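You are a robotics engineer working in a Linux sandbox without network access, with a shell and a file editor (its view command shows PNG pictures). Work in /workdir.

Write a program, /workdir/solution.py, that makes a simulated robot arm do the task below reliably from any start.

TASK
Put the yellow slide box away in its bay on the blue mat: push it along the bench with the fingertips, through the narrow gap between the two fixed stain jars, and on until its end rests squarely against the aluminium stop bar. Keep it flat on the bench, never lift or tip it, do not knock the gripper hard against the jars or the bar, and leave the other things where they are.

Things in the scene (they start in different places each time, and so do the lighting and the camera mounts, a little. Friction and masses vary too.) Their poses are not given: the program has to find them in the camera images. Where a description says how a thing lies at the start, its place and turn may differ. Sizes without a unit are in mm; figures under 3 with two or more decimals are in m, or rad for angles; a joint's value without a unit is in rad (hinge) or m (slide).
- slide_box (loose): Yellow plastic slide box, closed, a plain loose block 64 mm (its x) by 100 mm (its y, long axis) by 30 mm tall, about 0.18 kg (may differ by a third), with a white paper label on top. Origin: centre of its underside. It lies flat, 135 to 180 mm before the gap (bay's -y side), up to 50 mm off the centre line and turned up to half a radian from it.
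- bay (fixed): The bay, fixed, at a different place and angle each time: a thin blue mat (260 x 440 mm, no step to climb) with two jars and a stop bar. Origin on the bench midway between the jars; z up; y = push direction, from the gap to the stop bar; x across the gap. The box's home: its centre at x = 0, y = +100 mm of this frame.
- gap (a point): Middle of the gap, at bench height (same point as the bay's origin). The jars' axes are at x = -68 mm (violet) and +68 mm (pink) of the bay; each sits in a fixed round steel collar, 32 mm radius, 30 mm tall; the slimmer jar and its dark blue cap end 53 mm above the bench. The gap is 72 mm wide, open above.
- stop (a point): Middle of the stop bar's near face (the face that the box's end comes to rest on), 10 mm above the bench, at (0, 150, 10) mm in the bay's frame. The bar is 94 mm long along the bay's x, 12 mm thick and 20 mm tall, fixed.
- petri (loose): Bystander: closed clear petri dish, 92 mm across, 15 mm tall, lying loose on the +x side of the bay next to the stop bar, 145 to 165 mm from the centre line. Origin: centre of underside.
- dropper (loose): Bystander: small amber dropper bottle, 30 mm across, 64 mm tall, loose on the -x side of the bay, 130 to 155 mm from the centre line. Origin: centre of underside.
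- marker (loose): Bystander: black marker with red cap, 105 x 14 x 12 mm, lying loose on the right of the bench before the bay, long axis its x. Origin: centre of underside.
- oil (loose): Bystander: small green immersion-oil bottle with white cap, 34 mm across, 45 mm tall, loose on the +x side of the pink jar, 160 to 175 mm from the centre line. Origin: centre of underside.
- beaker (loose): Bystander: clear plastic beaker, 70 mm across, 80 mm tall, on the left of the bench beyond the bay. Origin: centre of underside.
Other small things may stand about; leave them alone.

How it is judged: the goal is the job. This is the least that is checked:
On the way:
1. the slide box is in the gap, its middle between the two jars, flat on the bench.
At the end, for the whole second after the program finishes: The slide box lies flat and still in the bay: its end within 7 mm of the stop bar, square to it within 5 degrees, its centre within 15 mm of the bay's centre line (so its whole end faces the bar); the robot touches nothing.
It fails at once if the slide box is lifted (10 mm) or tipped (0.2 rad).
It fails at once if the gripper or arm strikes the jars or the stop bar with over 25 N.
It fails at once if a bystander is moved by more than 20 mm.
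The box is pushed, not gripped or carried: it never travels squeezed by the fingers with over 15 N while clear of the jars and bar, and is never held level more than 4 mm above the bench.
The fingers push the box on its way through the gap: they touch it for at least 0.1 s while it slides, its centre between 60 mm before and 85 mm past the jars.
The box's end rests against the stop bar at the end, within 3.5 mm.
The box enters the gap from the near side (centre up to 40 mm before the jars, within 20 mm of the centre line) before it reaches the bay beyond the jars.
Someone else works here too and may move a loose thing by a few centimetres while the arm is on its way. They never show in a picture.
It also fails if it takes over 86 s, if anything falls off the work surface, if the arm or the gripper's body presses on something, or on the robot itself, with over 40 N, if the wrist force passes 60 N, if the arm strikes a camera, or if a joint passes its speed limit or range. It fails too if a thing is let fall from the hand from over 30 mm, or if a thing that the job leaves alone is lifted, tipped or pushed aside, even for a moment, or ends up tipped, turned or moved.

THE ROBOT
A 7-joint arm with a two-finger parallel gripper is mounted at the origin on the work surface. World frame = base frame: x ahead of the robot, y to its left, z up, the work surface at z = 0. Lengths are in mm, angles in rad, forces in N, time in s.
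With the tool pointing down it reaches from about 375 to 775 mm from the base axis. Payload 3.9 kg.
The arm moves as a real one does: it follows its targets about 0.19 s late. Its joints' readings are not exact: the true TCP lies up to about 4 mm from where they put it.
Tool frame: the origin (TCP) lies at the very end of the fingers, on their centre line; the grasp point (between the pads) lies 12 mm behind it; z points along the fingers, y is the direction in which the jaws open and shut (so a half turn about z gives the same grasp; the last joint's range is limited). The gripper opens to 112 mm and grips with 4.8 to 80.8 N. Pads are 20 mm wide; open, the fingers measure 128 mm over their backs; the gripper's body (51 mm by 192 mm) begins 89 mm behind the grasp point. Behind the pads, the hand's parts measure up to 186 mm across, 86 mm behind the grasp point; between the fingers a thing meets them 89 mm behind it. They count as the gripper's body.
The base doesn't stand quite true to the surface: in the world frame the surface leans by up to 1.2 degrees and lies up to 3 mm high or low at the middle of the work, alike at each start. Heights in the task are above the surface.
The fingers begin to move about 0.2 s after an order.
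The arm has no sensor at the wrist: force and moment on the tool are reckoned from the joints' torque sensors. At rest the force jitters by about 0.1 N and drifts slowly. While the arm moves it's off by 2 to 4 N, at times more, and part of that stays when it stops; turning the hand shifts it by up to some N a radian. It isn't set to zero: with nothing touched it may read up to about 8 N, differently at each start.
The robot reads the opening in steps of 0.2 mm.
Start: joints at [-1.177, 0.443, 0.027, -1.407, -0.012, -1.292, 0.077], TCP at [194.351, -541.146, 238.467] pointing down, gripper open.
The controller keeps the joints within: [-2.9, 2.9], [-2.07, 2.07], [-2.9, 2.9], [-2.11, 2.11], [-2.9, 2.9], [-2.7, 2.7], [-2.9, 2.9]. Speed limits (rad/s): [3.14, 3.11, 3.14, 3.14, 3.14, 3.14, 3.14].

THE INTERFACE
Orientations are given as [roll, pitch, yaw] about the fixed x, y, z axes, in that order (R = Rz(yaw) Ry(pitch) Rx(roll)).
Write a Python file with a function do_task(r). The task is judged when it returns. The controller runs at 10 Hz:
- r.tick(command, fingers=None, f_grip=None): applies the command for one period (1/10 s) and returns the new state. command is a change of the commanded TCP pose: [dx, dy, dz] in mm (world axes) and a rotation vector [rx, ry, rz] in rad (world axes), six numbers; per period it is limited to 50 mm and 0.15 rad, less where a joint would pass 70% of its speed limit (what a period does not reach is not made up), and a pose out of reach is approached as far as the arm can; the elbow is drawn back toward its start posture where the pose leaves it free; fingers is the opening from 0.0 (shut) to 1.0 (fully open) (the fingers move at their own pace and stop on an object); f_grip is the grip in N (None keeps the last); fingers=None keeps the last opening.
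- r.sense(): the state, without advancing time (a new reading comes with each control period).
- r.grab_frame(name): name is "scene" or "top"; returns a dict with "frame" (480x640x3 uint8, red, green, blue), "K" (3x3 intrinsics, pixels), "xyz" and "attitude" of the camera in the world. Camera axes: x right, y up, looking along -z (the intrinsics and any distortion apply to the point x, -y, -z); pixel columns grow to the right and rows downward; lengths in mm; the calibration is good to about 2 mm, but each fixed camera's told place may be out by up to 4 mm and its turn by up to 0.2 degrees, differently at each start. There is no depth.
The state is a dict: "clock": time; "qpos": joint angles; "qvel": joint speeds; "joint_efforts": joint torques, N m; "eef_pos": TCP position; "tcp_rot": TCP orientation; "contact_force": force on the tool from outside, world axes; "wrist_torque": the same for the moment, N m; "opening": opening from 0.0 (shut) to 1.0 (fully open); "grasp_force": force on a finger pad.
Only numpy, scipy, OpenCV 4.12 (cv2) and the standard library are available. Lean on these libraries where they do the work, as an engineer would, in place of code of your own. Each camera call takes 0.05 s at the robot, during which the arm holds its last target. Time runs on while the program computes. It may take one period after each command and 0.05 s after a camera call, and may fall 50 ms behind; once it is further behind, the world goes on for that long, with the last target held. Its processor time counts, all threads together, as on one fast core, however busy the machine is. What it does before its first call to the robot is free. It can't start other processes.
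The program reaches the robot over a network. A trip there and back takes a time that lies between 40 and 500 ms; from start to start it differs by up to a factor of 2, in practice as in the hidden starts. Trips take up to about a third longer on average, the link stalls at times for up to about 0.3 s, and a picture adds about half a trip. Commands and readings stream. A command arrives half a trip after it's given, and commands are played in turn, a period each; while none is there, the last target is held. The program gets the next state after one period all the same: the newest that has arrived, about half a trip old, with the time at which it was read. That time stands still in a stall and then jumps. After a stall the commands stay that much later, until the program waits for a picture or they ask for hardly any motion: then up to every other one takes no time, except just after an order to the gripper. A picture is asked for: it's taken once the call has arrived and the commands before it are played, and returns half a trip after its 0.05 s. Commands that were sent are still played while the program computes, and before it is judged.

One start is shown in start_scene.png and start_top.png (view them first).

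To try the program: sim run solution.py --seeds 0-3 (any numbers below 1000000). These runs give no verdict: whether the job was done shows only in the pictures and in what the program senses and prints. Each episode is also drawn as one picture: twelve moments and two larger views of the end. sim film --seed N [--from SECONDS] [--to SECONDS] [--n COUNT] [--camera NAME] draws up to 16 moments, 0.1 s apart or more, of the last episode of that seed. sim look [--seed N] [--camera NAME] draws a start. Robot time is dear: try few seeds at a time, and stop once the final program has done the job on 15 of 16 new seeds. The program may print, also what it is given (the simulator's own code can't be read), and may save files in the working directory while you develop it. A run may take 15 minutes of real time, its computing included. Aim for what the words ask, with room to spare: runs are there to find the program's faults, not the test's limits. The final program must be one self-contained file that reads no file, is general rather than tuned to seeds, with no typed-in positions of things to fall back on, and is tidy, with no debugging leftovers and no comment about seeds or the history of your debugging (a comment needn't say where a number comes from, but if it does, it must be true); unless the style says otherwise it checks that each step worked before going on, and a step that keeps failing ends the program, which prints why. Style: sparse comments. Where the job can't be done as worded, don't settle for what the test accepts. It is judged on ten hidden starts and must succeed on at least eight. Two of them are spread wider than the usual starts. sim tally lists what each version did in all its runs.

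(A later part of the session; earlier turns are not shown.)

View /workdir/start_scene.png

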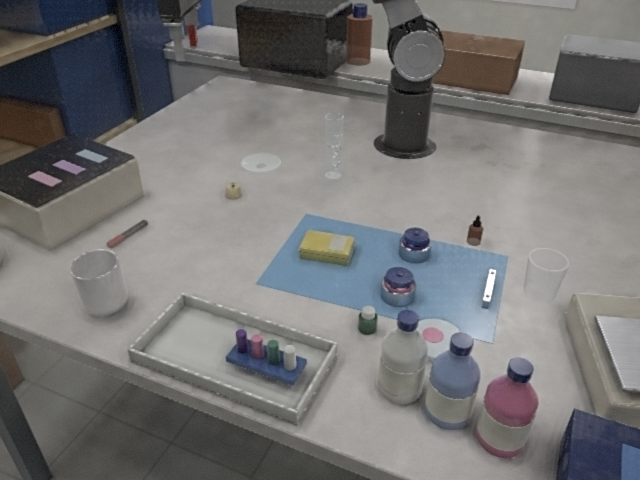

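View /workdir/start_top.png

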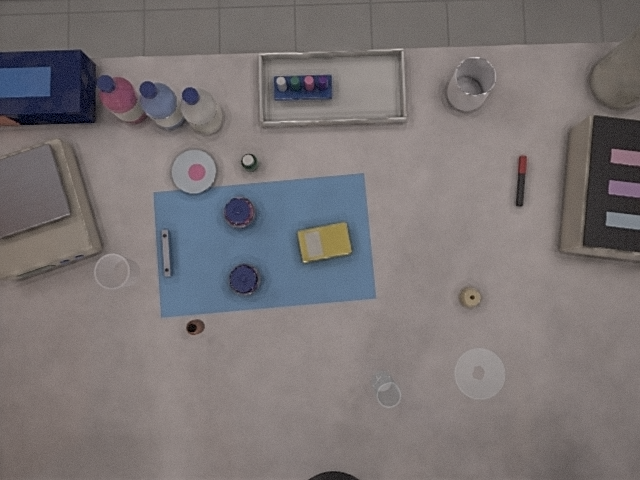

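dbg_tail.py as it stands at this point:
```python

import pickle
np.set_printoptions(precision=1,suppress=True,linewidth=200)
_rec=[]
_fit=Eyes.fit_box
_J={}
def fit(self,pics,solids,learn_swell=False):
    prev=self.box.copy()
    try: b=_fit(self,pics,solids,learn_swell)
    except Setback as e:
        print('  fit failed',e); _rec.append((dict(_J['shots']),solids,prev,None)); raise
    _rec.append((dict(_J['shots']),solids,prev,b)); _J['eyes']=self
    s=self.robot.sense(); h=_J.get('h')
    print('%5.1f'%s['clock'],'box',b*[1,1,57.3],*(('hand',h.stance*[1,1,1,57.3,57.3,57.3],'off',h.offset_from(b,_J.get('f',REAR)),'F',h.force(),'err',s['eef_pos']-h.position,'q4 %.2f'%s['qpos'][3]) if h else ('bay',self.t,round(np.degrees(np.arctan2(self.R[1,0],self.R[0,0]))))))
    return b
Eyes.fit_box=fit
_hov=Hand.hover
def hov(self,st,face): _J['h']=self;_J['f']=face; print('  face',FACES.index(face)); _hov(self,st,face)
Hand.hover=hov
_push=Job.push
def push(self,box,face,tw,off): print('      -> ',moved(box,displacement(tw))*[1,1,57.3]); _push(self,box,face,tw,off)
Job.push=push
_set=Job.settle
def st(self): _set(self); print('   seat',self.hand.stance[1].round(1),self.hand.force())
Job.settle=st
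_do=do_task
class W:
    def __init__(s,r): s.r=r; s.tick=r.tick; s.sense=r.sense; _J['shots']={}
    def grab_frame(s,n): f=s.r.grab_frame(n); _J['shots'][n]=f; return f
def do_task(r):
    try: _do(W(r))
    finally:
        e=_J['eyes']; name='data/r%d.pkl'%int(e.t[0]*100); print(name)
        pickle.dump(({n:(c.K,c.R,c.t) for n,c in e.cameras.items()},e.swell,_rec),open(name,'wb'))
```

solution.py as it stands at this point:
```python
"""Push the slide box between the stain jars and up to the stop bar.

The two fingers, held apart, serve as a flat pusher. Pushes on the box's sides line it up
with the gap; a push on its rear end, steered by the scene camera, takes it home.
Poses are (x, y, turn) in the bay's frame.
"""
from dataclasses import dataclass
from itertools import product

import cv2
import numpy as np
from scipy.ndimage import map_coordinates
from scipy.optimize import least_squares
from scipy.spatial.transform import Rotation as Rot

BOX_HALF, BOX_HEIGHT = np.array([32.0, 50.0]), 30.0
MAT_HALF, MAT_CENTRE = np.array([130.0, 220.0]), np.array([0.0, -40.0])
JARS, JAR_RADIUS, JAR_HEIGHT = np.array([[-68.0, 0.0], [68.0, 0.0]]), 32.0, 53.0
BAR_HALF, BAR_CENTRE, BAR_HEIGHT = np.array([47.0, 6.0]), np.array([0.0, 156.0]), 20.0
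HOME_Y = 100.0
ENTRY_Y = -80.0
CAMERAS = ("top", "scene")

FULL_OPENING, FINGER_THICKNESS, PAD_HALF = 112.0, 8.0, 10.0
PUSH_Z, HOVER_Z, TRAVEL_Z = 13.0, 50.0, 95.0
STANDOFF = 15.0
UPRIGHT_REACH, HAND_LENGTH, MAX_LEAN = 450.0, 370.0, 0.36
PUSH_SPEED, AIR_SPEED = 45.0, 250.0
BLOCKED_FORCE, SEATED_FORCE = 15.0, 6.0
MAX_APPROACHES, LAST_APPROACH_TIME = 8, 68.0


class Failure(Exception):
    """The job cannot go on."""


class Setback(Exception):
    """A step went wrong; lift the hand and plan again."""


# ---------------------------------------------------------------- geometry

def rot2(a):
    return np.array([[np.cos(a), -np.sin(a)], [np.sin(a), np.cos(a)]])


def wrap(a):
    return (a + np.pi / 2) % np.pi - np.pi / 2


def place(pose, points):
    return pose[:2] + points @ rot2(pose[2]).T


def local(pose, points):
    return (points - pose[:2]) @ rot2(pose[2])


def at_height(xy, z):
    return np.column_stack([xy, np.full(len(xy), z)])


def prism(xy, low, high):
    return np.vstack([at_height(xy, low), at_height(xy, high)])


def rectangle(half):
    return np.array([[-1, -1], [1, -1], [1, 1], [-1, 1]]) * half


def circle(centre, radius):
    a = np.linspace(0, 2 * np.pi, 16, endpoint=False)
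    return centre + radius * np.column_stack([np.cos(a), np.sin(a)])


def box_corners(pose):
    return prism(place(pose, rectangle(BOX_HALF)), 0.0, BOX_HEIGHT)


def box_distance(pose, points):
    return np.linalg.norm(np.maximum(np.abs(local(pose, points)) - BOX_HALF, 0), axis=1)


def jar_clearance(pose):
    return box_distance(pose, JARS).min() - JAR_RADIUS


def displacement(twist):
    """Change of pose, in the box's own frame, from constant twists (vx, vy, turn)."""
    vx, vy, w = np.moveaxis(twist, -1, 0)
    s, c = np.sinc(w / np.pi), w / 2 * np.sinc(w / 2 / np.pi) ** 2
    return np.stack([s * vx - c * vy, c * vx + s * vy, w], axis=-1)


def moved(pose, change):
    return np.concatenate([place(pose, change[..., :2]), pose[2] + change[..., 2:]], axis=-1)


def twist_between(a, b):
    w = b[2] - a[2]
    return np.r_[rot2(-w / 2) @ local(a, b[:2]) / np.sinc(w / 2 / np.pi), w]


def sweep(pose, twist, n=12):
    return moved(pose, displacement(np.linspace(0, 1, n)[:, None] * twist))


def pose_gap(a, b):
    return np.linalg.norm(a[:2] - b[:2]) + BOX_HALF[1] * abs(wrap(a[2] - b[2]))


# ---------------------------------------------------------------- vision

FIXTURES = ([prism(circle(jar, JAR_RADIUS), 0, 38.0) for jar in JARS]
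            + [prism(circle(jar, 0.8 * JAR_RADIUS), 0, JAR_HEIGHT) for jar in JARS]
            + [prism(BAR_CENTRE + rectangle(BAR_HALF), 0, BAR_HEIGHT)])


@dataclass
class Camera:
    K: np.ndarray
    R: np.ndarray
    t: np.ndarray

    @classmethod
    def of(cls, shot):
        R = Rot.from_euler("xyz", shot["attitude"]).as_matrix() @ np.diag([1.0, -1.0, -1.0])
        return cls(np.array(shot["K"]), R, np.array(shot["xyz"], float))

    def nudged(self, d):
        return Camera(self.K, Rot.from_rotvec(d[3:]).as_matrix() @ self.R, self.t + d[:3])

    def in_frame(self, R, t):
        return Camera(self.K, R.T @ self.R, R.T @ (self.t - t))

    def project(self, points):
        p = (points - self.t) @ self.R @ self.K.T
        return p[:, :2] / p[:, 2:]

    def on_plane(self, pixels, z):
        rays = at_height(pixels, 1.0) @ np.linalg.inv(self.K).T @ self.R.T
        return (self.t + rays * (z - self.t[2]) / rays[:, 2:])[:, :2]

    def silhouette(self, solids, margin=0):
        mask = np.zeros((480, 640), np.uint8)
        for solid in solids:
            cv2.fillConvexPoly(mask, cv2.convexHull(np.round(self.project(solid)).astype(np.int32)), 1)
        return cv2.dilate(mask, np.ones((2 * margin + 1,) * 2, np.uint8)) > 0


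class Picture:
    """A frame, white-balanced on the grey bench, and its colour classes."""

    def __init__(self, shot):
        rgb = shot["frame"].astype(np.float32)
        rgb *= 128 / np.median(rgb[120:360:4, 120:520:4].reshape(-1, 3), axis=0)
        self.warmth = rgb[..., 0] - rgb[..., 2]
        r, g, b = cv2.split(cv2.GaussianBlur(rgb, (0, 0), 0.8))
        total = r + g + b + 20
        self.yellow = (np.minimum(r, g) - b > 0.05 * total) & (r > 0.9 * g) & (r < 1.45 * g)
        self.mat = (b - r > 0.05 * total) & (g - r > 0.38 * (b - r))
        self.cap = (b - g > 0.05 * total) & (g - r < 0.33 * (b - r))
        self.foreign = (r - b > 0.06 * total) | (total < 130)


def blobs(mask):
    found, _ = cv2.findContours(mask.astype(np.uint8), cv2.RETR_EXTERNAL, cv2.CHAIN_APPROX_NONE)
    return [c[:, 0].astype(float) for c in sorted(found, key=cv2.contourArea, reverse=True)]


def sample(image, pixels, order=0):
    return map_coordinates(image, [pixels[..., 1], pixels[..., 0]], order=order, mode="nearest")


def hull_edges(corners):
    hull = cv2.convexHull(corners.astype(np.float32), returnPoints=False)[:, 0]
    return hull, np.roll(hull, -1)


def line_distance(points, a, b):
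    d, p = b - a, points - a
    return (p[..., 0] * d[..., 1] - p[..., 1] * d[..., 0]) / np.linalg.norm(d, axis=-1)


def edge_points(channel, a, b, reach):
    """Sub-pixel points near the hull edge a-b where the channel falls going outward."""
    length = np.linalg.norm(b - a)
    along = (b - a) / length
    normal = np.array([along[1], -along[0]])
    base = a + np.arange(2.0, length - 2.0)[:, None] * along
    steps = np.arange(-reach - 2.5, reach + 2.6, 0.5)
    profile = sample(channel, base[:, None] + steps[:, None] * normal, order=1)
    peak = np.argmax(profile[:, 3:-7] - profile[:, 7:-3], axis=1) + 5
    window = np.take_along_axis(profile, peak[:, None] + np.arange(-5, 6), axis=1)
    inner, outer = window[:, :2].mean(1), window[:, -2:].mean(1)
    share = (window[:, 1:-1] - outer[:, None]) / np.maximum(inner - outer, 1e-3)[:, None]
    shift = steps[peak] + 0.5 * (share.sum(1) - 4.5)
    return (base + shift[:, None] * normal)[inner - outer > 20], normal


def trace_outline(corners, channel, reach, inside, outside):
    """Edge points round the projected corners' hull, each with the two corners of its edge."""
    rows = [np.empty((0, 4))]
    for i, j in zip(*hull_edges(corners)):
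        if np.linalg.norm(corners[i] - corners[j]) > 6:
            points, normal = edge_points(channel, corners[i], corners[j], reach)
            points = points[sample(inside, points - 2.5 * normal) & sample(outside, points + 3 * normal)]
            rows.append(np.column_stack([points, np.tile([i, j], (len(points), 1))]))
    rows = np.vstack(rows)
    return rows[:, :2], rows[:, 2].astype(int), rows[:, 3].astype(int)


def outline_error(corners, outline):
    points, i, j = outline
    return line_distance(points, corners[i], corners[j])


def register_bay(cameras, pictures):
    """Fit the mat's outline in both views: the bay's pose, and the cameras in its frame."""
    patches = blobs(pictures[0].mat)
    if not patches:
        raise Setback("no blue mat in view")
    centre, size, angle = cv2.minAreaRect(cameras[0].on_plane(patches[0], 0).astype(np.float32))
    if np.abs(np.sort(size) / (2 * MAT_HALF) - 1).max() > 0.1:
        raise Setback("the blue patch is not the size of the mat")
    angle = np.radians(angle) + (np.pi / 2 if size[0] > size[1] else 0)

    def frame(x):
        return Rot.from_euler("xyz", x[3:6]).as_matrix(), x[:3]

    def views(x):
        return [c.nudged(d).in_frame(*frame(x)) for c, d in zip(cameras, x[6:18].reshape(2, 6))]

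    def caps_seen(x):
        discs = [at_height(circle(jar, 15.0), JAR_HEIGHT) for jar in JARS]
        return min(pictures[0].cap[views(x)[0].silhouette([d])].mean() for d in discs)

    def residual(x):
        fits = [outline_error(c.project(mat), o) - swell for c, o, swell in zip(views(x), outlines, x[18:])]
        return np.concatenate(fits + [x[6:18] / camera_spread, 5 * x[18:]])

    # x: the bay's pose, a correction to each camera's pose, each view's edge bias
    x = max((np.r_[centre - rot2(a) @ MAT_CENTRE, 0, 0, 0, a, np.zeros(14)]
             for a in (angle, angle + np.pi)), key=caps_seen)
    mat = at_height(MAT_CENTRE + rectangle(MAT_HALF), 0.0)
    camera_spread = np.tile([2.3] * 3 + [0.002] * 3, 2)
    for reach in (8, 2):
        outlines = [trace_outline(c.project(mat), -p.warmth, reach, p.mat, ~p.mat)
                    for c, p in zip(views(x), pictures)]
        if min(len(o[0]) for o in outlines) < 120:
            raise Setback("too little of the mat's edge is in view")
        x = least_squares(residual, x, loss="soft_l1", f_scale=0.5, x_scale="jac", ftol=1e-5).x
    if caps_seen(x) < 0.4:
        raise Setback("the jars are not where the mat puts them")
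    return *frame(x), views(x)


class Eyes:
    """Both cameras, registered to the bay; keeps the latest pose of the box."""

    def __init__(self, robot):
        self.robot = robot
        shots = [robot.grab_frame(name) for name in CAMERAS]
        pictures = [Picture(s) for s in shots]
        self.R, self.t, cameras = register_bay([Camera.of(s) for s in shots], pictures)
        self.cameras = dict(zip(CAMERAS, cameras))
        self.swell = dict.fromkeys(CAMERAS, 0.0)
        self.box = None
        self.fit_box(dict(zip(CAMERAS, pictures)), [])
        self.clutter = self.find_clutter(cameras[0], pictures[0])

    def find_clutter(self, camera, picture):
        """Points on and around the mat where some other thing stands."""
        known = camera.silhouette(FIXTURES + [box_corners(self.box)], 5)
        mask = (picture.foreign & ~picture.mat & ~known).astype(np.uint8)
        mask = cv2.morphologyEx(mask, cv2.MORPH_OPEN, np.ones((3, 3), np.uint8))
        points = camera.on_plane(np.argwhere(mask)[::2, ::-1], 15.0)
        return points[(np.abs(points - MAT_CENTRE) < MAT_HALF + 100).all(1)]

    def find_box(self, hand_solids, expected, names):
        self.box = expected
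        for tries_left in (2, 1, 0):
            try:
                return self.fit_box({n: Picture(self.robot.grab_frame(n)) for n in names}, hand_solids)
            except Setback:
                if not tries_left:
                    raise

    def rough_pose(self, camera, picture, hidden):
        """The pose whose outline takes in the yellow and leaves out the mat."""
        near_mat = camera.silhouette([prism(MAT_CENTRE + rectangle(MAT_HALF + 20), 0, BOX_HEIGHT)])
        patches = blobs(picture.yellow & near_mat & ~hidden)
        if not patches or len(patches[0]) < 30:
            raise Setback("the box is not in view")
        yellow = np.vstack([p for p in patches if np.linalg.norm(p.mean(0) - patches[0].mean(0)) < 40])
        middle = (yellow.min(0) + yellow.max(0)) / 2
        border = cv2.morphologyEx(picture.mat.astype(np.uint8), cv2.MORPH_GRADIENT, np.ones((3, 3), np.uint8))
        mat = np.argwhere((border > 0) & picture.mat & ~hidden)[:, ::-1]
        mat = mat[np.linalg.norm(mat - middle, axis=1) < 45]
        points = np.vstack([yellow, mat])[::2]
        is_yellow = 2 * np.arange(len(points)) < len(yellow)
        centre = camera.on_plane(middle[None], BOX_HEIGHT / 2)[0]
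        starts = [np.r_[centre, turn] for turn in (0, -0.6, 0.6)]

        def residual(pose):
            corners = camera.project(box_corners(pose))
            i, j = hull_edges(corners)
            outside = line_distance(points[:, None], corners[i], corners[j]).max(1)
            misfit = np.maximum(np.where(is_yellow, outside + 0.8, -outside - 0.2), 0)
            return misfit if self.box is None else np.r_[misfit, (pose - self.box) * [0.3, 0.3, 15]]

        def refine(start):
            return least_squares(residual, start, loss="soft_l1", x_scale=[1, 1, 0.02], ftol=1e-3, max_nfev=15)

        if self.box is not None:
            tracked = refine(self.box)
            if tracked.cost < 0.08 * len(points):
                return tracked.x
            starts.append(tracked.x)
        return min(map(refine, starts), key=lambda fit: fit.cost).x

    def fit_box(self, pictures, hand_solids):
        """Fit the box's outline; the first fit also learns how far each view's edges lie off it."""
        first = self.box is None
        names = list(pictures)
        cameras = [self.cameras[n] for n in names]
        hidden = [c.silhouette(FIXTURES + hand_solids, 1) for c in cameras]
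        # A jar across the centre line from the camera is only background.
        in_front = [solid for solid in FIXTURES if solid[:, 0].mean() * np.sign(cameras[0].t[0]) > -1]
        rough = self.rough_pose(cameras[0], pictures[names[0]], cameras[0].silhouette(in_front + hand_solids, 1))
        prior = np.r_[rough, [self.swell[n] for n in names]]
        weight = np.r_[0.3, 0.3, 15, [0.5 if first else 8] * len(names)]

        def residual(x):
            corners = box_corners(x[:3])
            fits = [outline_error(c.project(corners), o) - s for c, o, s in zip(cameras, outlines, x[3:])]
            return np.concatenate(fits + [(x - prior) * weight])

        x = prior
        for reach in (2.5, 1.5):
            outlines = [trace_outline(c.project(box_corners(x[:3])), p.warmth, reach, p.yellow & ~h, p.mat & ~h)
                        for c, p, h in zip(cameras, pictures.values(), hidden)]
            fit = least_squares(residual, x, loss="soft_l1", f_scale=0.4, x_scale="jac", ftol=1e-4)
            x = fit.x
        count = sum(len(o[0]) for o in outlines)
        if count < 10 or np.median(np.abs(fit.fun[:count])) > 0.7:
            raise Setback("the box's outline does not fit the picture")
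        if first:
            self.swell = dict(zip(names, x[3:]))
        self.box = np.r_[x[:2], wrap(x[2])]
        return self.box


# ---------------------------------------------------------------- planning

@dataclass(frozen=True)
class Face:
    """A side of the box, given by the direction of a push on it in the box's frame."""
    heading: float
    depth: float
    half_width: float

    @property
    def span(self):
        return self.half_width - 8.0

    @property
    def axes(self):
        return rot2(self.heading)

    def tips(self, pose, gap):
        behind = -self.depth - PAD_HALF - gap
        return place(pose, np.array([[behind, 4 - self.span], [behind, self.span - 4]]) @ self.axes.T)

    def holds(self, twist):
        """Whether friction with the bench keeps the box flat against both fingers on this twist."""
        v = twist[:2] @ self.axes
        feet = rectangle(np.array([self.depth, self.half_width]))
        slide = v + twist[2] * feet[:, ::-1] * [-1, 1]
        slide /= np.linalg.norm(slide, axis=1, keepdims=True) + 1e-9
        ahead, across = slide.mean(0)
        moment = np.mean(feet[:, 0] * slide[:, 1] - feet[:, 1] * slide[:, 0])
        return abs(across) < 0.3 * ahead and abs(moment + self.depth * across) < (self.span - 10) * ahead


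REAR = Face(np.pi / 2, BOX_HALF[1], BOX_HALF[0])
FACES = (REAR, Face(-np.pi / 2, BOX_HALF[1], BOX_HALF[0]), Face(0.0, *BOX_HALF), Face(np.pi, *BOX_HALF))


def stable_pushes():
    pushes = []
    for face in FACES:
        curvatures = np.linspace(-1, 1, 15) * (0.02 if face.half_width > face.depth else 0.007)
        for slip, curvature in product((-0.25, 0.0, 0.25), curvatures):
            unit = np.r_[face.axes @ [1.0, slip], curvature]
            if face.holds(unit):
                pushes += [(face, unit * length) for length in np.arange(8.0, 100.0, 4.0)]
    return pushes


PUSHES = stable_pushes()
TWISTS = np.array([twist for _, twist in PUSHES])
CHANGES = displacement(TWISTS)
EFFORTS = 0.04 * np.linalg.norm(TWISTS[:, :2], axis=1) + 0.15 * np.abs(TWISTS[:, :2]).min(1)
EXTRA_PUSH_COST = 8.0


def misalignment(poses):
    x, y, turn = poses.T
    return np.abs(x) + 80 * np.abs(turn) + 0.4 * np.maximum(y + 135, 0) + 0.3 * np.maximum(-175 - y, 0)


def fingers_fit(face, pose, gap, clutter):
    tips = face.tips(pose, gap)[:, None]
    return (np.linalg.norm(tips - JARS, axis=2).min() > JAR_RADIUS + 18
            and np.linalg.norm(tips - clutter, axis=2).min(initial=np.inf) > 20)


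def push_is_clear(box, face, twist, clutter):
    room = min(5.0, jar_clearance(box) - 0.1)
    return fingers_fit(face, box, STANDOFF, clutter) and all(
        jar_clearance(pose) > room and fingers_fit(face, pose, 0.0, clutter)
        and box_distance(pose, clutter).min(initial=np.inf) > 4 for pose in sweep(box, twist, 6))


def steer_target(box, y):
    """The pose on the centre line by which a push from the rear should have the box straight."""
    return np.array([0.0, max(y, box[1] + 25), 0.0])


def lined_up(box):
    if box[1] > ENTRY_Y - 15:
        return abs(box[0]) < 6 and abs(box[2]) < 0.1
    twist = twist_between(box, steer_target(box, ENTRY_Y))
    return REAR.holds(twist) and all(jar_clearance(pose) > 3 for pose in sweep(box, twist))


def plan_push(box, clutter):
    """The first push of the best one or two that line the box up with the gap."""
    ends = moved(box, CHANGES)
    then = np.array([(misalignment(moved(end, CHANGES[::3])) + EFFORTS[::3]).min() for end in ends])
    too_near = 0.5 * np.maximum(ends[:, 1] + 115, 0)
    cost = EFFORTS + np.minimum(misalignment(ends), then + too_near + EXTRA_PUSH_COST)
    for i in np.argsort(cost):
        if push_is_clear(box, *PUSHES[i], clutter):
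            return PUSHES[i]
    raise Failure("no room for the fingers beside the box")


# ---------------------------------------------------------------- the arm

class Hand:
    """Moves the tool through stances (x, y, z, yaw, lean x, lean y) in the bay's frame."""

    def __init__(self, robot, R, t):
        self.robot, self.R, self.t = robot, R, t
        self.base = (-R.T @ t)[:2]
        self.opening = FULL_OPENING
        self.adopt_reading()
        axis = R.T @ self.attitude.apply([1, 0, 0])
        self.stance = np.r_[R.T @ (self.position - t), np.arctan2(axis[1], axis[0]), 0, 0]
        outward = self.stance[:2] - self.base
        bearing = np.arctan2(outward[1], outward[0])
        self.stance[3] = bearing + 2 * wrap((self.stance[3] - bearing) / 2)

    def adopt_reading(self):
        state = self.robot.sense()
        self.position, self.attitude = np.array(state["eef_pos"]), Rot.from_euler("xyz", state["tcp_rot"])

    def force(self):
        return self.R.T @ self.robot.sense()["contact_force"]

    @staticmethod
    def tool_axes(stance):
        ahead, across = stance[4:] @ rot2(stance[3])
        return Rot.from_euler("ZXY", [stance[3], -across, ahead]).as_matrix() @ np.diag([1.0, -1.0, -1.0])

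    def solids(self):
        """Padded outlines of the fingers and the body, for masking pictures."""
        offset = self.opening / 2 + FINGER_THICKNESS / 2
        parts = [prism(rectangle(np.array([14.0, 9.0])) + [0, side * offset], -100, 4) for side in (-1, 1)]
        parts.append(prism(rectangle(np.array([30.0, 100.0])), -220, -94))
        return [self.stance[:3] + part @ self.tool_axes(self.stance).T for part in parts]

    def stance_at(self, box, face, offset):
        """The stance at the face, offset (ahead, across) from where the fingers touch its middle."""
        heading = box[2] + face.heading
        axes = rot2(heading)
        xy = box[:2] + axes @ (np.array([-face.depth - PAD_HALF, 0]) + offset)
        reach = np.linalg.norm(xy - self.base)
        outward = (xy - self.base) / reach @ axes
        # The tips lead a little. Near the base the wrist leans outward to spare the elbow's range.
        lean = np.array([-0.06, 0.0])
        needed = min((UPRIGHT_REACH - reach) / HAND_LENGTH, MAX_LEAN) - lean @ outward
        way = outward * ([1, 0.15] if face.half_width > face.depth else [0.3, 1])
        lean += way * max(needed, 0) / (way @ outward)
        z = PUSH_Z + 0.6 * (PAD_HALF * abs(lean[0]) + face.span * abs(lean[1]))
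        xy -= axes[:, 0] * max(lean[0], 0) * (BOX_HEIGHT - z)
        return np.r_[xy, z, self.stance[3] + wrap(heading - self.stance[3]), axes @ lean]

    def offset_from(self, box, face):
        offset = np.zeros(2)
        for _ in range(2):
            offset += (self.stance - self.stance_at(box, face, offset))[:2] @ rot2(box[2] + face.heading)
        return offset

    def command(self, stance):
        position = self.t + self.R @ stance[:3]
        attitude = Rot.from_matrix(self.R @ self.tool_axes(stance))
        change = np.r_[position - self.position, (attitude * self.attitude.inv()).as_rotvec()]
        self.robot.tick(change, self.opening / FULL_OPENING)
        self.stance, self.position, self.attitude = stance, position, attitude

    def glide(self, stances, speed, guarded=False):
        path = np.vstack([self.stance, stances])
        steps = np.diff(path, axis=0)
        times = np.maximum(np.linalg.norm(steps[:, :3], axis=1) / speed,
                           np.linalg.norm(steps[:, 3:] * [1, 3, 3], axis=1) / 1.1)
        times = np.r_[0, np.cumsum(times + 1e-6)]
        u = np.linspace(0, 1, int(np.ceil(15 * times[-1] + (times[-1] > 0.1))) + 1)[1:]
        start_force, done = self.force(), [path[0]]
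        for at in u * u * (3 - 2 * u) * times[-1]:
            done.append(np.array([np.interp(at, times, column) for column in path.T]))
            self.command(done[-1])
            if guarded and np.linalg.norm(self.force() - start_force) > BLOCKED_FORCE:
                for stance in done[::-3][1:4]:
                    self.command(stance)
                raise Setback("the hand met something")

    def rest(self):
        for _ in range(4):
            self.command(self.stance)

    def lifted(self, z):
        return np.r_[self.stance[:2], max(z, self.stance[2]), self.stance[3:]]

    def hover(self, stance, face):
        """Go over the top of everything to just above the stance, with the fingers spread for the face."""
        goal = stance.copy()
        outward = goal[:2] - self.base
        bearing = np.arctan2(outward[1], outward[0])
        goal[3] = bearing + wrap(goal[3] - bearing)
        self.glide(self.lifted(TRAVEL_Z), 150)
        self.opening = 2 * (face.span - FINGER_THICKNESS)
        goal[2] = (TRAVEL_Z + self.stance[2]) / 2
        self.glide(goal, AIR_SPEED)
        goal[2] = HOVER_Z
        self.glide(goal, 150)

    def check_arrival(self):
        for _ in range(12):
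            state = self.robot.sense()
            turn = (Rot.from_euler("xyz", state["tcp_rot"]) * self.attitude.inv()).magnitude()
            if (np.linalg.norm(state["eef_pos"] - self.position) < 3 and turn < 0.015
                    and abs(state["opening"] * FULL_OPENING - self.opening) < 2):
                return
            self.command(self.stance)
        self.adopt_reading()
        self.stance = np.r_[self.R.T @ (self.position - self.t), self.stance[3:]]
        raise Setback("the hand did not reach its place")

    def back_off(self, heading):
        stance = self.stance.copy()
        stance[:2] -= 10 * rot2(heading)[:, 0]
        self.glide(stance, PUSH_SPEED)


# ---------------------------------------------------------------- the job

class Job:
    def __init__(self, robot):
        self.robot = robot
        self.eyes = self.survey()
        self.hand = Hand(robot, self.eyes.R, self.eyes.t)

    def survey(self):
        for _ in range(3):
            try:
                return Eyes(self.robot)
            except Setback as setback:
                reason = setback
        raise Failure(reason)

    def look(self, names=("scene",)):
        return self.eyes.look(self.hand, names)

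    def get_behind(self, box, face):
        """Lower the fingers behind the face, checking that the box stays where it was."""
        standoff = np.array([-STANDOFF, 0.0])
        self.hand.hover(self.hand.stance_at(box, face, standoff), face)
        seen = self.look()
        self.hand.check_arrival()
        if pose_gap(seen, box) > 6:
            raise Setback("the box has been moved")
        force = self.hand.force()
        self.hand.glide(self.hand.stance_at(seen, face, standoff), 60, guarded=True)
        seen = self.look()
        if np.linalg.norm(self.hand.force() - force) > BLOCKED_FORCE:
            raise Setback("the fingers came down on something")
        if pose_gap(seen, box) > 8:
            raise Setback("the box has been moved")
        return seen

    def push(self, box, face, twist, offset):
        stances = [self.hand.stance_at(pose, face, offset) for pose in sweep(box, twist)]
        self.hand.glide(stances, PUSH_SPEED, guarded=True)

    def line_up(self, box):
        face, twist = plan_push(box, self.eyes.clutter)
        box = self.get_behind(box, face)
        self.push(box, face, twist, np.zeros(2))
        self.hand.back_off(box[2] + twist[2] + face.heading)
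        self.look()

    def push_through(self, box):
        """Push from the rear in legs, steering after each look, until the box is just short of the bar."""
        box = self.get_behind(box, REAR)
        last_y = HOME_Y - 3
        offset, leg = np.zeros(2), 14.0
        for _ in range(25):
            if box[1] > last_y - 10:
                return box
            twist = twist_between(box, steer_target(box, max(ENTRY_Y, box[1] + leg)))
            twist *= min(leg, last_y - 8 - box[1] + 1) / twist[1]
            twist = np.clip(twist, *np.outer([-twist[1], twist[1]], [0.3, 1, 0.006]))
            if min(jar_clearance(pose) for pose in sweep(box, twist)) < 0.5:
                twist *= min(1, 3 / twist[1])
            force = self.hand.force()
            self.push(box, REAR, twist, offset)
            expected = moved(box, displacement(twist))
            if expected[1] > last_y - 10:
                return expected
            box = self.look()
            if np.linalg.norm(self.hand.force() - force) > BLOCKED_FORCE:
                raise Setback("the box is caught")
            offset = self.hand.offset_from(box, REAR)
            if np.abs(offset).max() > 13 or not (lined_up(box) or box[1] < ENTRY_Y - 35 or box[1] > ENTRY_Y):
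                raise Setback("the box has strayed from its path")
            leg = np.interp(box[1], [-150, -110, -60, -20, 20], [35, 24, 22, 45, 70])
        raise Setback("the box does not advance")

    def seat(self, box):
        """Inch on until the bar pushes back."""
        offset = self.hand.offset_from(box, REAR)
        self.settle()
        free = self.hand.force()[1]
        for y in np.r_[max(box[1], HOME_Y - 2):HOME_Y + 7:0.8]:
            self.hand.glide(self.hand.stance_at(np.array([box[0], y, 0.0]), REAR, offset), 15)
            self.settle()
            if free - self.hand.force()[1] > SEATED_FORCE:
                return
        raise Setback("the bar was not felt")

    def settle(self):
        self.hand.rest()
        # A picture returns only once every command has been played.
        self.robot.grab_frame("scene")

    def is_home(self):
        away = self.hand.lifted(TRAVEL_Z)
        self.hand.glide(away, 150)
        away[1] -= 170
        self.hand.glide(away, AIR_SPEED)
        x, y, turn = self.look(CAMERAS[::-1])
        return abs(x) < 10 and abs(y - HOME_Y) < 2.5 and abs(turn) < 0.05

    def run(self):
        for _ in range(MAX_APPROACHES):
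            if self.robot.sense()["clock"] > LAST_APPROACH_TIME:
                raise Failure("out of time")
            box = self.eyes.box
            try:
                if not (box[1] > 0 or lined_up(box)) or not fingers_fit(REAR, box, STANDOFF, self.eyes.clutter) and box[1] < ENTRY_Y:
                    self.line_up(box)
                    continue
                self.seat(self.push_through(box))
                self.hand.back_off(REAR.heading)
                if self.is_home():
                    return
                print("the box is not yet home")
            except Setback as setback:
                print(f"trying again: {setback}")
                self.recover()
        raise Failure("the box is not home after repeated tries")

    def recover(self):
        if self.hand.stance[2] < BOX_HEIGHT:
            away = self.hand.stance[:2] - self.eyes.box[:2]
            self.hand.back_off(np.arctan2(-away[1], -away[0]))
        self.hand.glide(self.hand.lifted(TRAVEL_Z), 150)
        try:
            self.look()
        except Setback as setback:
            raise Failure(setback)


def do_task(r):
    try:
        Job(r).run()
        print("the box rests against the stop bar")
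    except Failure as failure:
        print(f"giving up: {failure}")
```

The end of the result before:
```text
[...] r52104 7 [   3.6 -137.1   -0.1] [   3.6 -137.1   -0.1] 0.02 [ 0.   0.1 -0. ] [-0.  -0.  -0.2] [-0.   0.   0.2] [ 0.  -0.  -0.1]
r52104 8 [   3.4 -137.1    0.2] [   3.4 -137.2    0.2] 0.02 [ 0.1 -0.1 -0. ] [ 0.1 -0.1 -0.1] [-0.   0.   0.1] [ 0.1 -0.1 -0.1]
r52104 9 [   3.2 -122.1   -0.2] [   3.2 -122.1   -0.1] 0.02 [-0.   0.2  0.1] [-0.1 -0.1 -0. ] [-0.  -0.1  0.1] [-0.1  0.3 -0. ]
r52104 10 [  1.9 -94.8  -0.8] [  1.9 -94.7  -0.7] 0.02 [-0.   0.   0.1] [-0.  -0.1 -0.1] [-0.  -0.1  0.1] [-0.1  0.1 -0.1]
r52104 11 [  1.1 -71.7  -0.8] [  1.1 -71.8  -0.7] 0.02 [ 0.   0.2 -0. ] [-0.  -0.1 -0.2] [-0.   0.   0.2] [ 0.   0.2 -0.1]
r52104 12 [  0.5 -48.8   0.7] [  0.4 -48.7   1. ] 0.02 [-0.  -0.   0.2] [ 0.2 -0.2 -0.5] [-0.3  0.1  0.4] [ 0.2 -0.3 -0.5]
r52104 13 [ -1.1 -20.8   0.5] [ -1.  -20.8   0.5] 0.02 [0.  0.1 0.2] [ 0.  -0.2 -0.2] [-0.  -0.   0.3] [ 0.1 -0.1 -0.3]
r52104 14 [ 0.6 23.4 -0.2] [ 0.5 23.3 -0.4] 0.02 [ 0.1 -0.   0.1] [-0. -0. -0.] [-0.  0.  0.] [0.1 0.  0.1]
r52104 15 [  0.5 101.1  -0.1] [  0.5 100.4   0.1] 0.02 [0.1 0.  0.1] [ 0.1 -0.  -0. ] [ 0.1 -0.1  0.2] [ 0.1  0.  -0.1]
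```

```bash
cd /workdir; python3 - <<'E'
s=open('solution.py').read()
a=s.index("def steer_target"); b=s.index("def plan_push")
s=s[:a]+'''def steering_twist(box, y):
    """A push from the rear up to y that has the box on the centre line before it enters the gap."""
    twist = twist_between(box, np.array([0.0, max(y, ENTRY_Y, box[1] + 20), 0.0]))
    twist *= (y - box[1]) / twist[1]
    return np.clip(twist, *np.outer([-twist[1], twist[1]], [0.3, 1, 0.006]))


def lined_up(box):
    """Whether a push from the rear alone can take the box through the gap."""
    if box[1] > -BOX_HALF[1]:
        return abs(box[0]) < 15 and abs(box[2]) < 0.25
    if box[1] > ENTRY_Y - 15:
        return abs(box[0]) < 6 and abs(box[2]) < 0.1
    twist = twist_between(box, np.array([0.0, ENTRY_Y, 0.0]))
    return abs(box[2]) < 0.25 and REAR.holds(twist)


'''+s[b:]
s=s.replace('''def fingers_fit(face, pose, gap, clutter):
    tips = face.tips(pose, gap)[:, None]
    return (np.linalg.norm(tips - JARS, axis=2).min() > JAR_RADIUS + 18
            and np.linalg.norm(tips - clutter, axis=2).min(initial=np.inf) > 20)
''','''def fingers_fit(face, pose, gap, clutter):
    tips = face.tips(pose, gap)[:, None]
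    return (np.linalg.norm(tips - JARS, axis=2).min() > JAR_RADIUS + 18
            and np.linalg.norm(tips - clutter, axis=2).min(initial=np.inf) > 18)
''')
s=s.replace('''                for stance in done[::-3][1:4]:
                    self.command(stance)
''','''                for back in (4, 7, 10):
                    self.command(done[max(len(done) - back, 0)])
''')
s=s.replace('''    def back_off(self, heading):
        stance = self.stance.copy()
        stance[:2] -= 10 * rot2(heading)[:, 0]
        self.glide(stance, PUSH_SPEED)
''','''    def withdraw(self, heading):
        """Back away from the box, then rise."""
        if self.stance[2] < BOX_HEIGHT:
            back = self.stance.copy()
            back[:2] -= 8 * rot2(heading)[:, 0]
            self.glide(back, PUSH_SPEED)
        self.glide(self.lifted(TRAVEL_Z), 150)

    def settle(self):
        self.rest()
        # A picture returns only once every command has been played.
        self.robot.grab_frame("scene")
''')
s=s.replace("ENTRY_Y = -80.0\n","ENTRY_Y = -80.0\nLOOKOUTS = (-150.0, -125.0, -100.0, -78.0, -58.0, -25.0, 35.0)\nSHORT_Y = HOME_Y - 3.0\n")
a=s.index("class Job:"); b=s.index("def do_task")
s=s[:a]+'''class Job:
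    def __init__(self, robot):
        self.robot = robot
        self.eyes = self.survey()
        self.hand = Hand(robot, self.eyes.R, self.eyes.t)
        self.heading = REAR.heading
        self.rear_offset = np.zeros(2)

    def survey(self):
        for _ in range(3):
            try:
                return Eyes(self.robot)
            except Setback as setback:
                reason = setback
        raise Failure(reason)

    def look(self, names=("scene",)):
        self.hand.rest()
        return self.eyes.find_box(self.hand.solids(), names)

    def get_behind(self, box, face):
        """Lower the fingers behind the face, checking that the box stays where it was."""
        standoff = np.array([-STANDOFF, 0.0])
        self.heading = box[2] + face.heading
        self.hand.hover(self.hand.stance_at(box, face, standoff), face)
        self.hand.rest()
        self.hand.check_arrival()
        seen = self.eyes.find_box(self.hand.solids())
        if pose_gap(seen, box) > 6:
            raise Setback("the box has been moved")
        force = self.hand.force()
        self.hand.glide(self.hand.stance_at(seen, face, standoff), 60, guarded=True)
        if pose_gap(self.look(), seen) > 8:
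            raise Setback("the box has been moved")
        if np.linalg.norm(self.hand.force() - force) > BLOCKED_FORCE:
            raise Setback("the fingers came down on something")
        return seen

    def push(self, box, face, twist, offset):
        """Push the box along the twist; returns where it should now be."""
        poses = sweep(box, twist)
        self.eyes.box, self.heading = poses[-1], poses[-1, 2] + face.heading
        self.hand.glide([self.hand.stance_at(pose, face, offset) for pose in poses], PUSH_SPEED, guarded=True)
        return poses[-1]

    def line_up(self, box):
        face, twist = plan_push(box, self.eyes.clutter)
        self.push(self.get_behind(box, face), face, twist, np.zeros(2))

    def push_through(self, box):
        """Push from the rear in legs, steering after each look, until the box is just short of the bar."""
        self.rear_offset[1] = 0.0
        goal = min(box[1] + 12, SHORT_Y)
        for _ in range(20):
            if goal <= box[1]:
                return box
            twist = steering_twist(box, goal)
            if box[1] < -BOX_HALF[1] and min(map(jar_clearance, sweep(box, twist))) < 0.5:
                goal = min(goal, box[1] + 4)
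                twist = steering_twist(box, goal)
            force = self.hand.force()
            expected = self.push(box, REAR, twist, self.rear_offset)
            if goal == SHORT_Y:
                return expected
            box = self.look().copy()
            if np.linalg.norm(self.hand.force() - force) > BLOCKED_FORCE:
                raise Setback("the box is caught")
            # Flat against both fingers, the box's turn is known better from the hand than from the picture.
            if abs(box[2] - expected[2]) < 0.035:
                box[2] = expected[2]
            offset = self.hand.offset_from(box, REAR)
            if np.abs(offset).max() > 12 or (box[1] > ENTRY_Y - 30 and not lined_up(box)):
                raise Setback("the box has strayed from its path")
            self.rear_offset = offset
            goal = next((y for y in LOOKOUTS if y > box[1] + 12), SHORT_Y)
        raise Setback("the box does not advance")

    def seat(self, box):
        """Inch on until the bar pushes back."""
        free = None
        for y in np.arange(SHORT_Y, HOME_Y + 7, 1.0):
            self.push(np.array([box[0], y - 1, 0.0]), REAR, np.array([0.0, 1.0, 0.0]), self.rear_offset)
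            self.hand.settle()
            push_back = -self.hand.force()[1]
            free = push_back if free is None else free
            if push_back - free > SEATED_FORCE:
                self.eyes.box = np.array([box[0], HOME_Y, 0.0])
                return
        raise Setback("the bar was not felt")

    def is_home(self):
        self.hand.withdraw(self.heading)
        aside = self.hand.stance.copy()
        aside[1] -= 150
        self.hand.glide(aside, AIR_SPEED)
        x, y, turn = self.look(("scene", "top"))
        return abs(x) < 10 and abs(y - HOME_Y) < 2.5 and abs(turn) < 0.05

    def attempt(self):
        """One approach to the box; returns whether it is home."""
        box = self.eyes.box
        if lined_up(box) and (box[1] > ENTRY_Y or fingers_fit(REAR, box, STANDOFF, self.eyes.clutter)):
            self.seat(self.push_through(self.get_behind(box, REAR)))
            return self.is_home()
        self.line_up(box)
        self.hand.withdraw(self.heading)
        self.look()
        return False

    def run(self):
        for _ in range(MAX_APPROACHES):
            if self.robot.sense()["clock"] > LAST_APPROACH_TIME:
                raise Failure("out of time")
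            try:
                if self.attempt():
                    return
            except Setback as setback:
                print(f"trying again: {setback}")
                self.hand.withdraw(self.heading)
                self.look()
        raise Failure("the box is not home after repeated tries")


'''+s[b:]
s=s.replace("    except Failure as failure:","    except (Failure, Setback) as failure:")
s=s.replace('''    def find_box(self, hand_solids, expected, names):
        self.box = expected
''','''    def find_box(self, hand_solids, names=("scene",)):
''')
s=s.replace("keeps the latest pose of the box","box is the pose last seen or expected")
s=s.replace('''        self.hand.rest()
        self.hand.check_arrival()
        seen = self.eyes.find_box(self.hand.solids())
''','''        seen = self.look()
        self.hand.check_arrival()
''')
open('solution.py','w').write(s)
d=open('dbg_tail.py').read()
d=d.replace("def fit(self,pics,solids,learn_swell=False):\n    prev=self.box.copy()","def fit(self,pics,solids):\n    prev=self.box").replace(",learn_swell)",")")
d=d.replace("print('      -> ',moved(box,displacement(tw))*[1,1,57.3]); _push","tw[1]==1 or print('      -> ',moved(box,displacement(tw))*[1,1,57.3]); return _push")
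d=d.replace("Job.settle","Hand.settle").replace("self.hand.stance[1].round(1),self.hand.force()","self.stance[1].round(1),self.force()")
open('dbg_tail.py','w').write(d)
E
cat > mc.py <<'E'
from solution import *
import sys,collections
np.set_printoptions(precision=2,suppress=True,linewidth=200)
wide=int(sys.argv[1]);rng=np.random.default_rng(wide)
cnt=collections.Counter();U=rng.uniform
for it in range(200):
    k=1.3 if wide else 1
    t=np.array([495+k*U(-72,72),40+k*U(-130,120),0]);ya=k*U(-.35,.35)
    b=np.array([k*U(-50,50),-157+k*U(-23,23),k*U(-.5,.5)])
    if wide:
        a=U(0,7);b[:2]+=U(20,40)*np.array([np.cos(a),np.sin(a)]);b[2]+=U(-.15,.15)
    if jar_clearance(b)<3: continue
    b0=b.copy(); h=Hand.__new__(Hand);R=Rot.from_euler('z',ya).as_matrix();h.base=(-R.T@t)[:2];h.stance=np.zeros(6)
    cyl=(R.T@(np.array([270,-102,0])-t))[:2]; has=(np.abs(cyl-MAT_CENTRE)>MAT_HALF+20).any()
    n=0;cl=99;wr=999;ml=0;none=np.zeros((0,2))
    def chk(p,f,g):
        global cl,wr,ml
        st=h.stance_at(p,f,np.array([g,0.]));A=h.tool_axes(st)
        P=(np.c_[np.tile(cyl,(8,1)),np.linspace(95,170,8)]-st[:3])@A
        d=np.linalg.norm(np.maximum(np.abs(P-[0,0,-160])-[26,96,62],0),axis=1).min()-18
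        if has: cl=min(cl,d)
        wr=min(wr,np.linalg.norm(st[:2]-370*A[:2,2]-h.base));ml=max(ml,np.linalg.norm(st[4:]))
    try:
        while not lined_up(b) and n<6:
            f,tw=plan_push(b,none);chk(b,f,-15)
            for p in sweep(b,tw,4):chk(p,f,0)
            b=moved(b,displacement(tw))+rng.normal(size=3)*[2,1,.015];n+=1
    except Failure: n=9
    chk(b,REAR,-15)
    for p in sweep(b,twist_between(b,np.array([0,-80,0])),4):chk(p,REAR,0)
    for y in range(-80,101,30):chk(np.array([0,y,0.]),REAR,0)
    cnt[n]+=1
    if n>2 or cl<8 or wr<428: print(t[:2],round(ya,2),b0,n,'cyl %.0f wrist r %.0f lean %.2f'%(cl,wr,ml))
print(cnt)
E
export OMP_NUM_THREADS=1; python3 mc.py 0 > m0 & python3 mc.py 1 > m1; wait; cat m0 m1
```

```text
Counter({1: 146, 0: 37, 2: 17})
[453.13 -85.41] -0.41 [ -81.41 -176.04    0.18] 1 cyl -4 wrist r 445 lean 0.37
[426.03 103.72] 0.05 [  -9.43 -108.71    0.59] 3 cyl 54 wrist r 447 lean 0.28
[548.99  34.13] -0.25 [-40.92 -98.11   0.27] 3 cyl 99 wrist r 449 lean 0.06
[447.21 -58.3 ] -0.16 [ -76.39 -131.92    0.35] 2 cyl -15 wrist r 448 lean 0.31
[527.6  -76.76] 0.08 [ 40.89 -96.47   0.36] 3 cyl 99 wrist r 529 lean 0.06
Counter({1: 131, 2: 43, 0: 23, 3: 3})
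```

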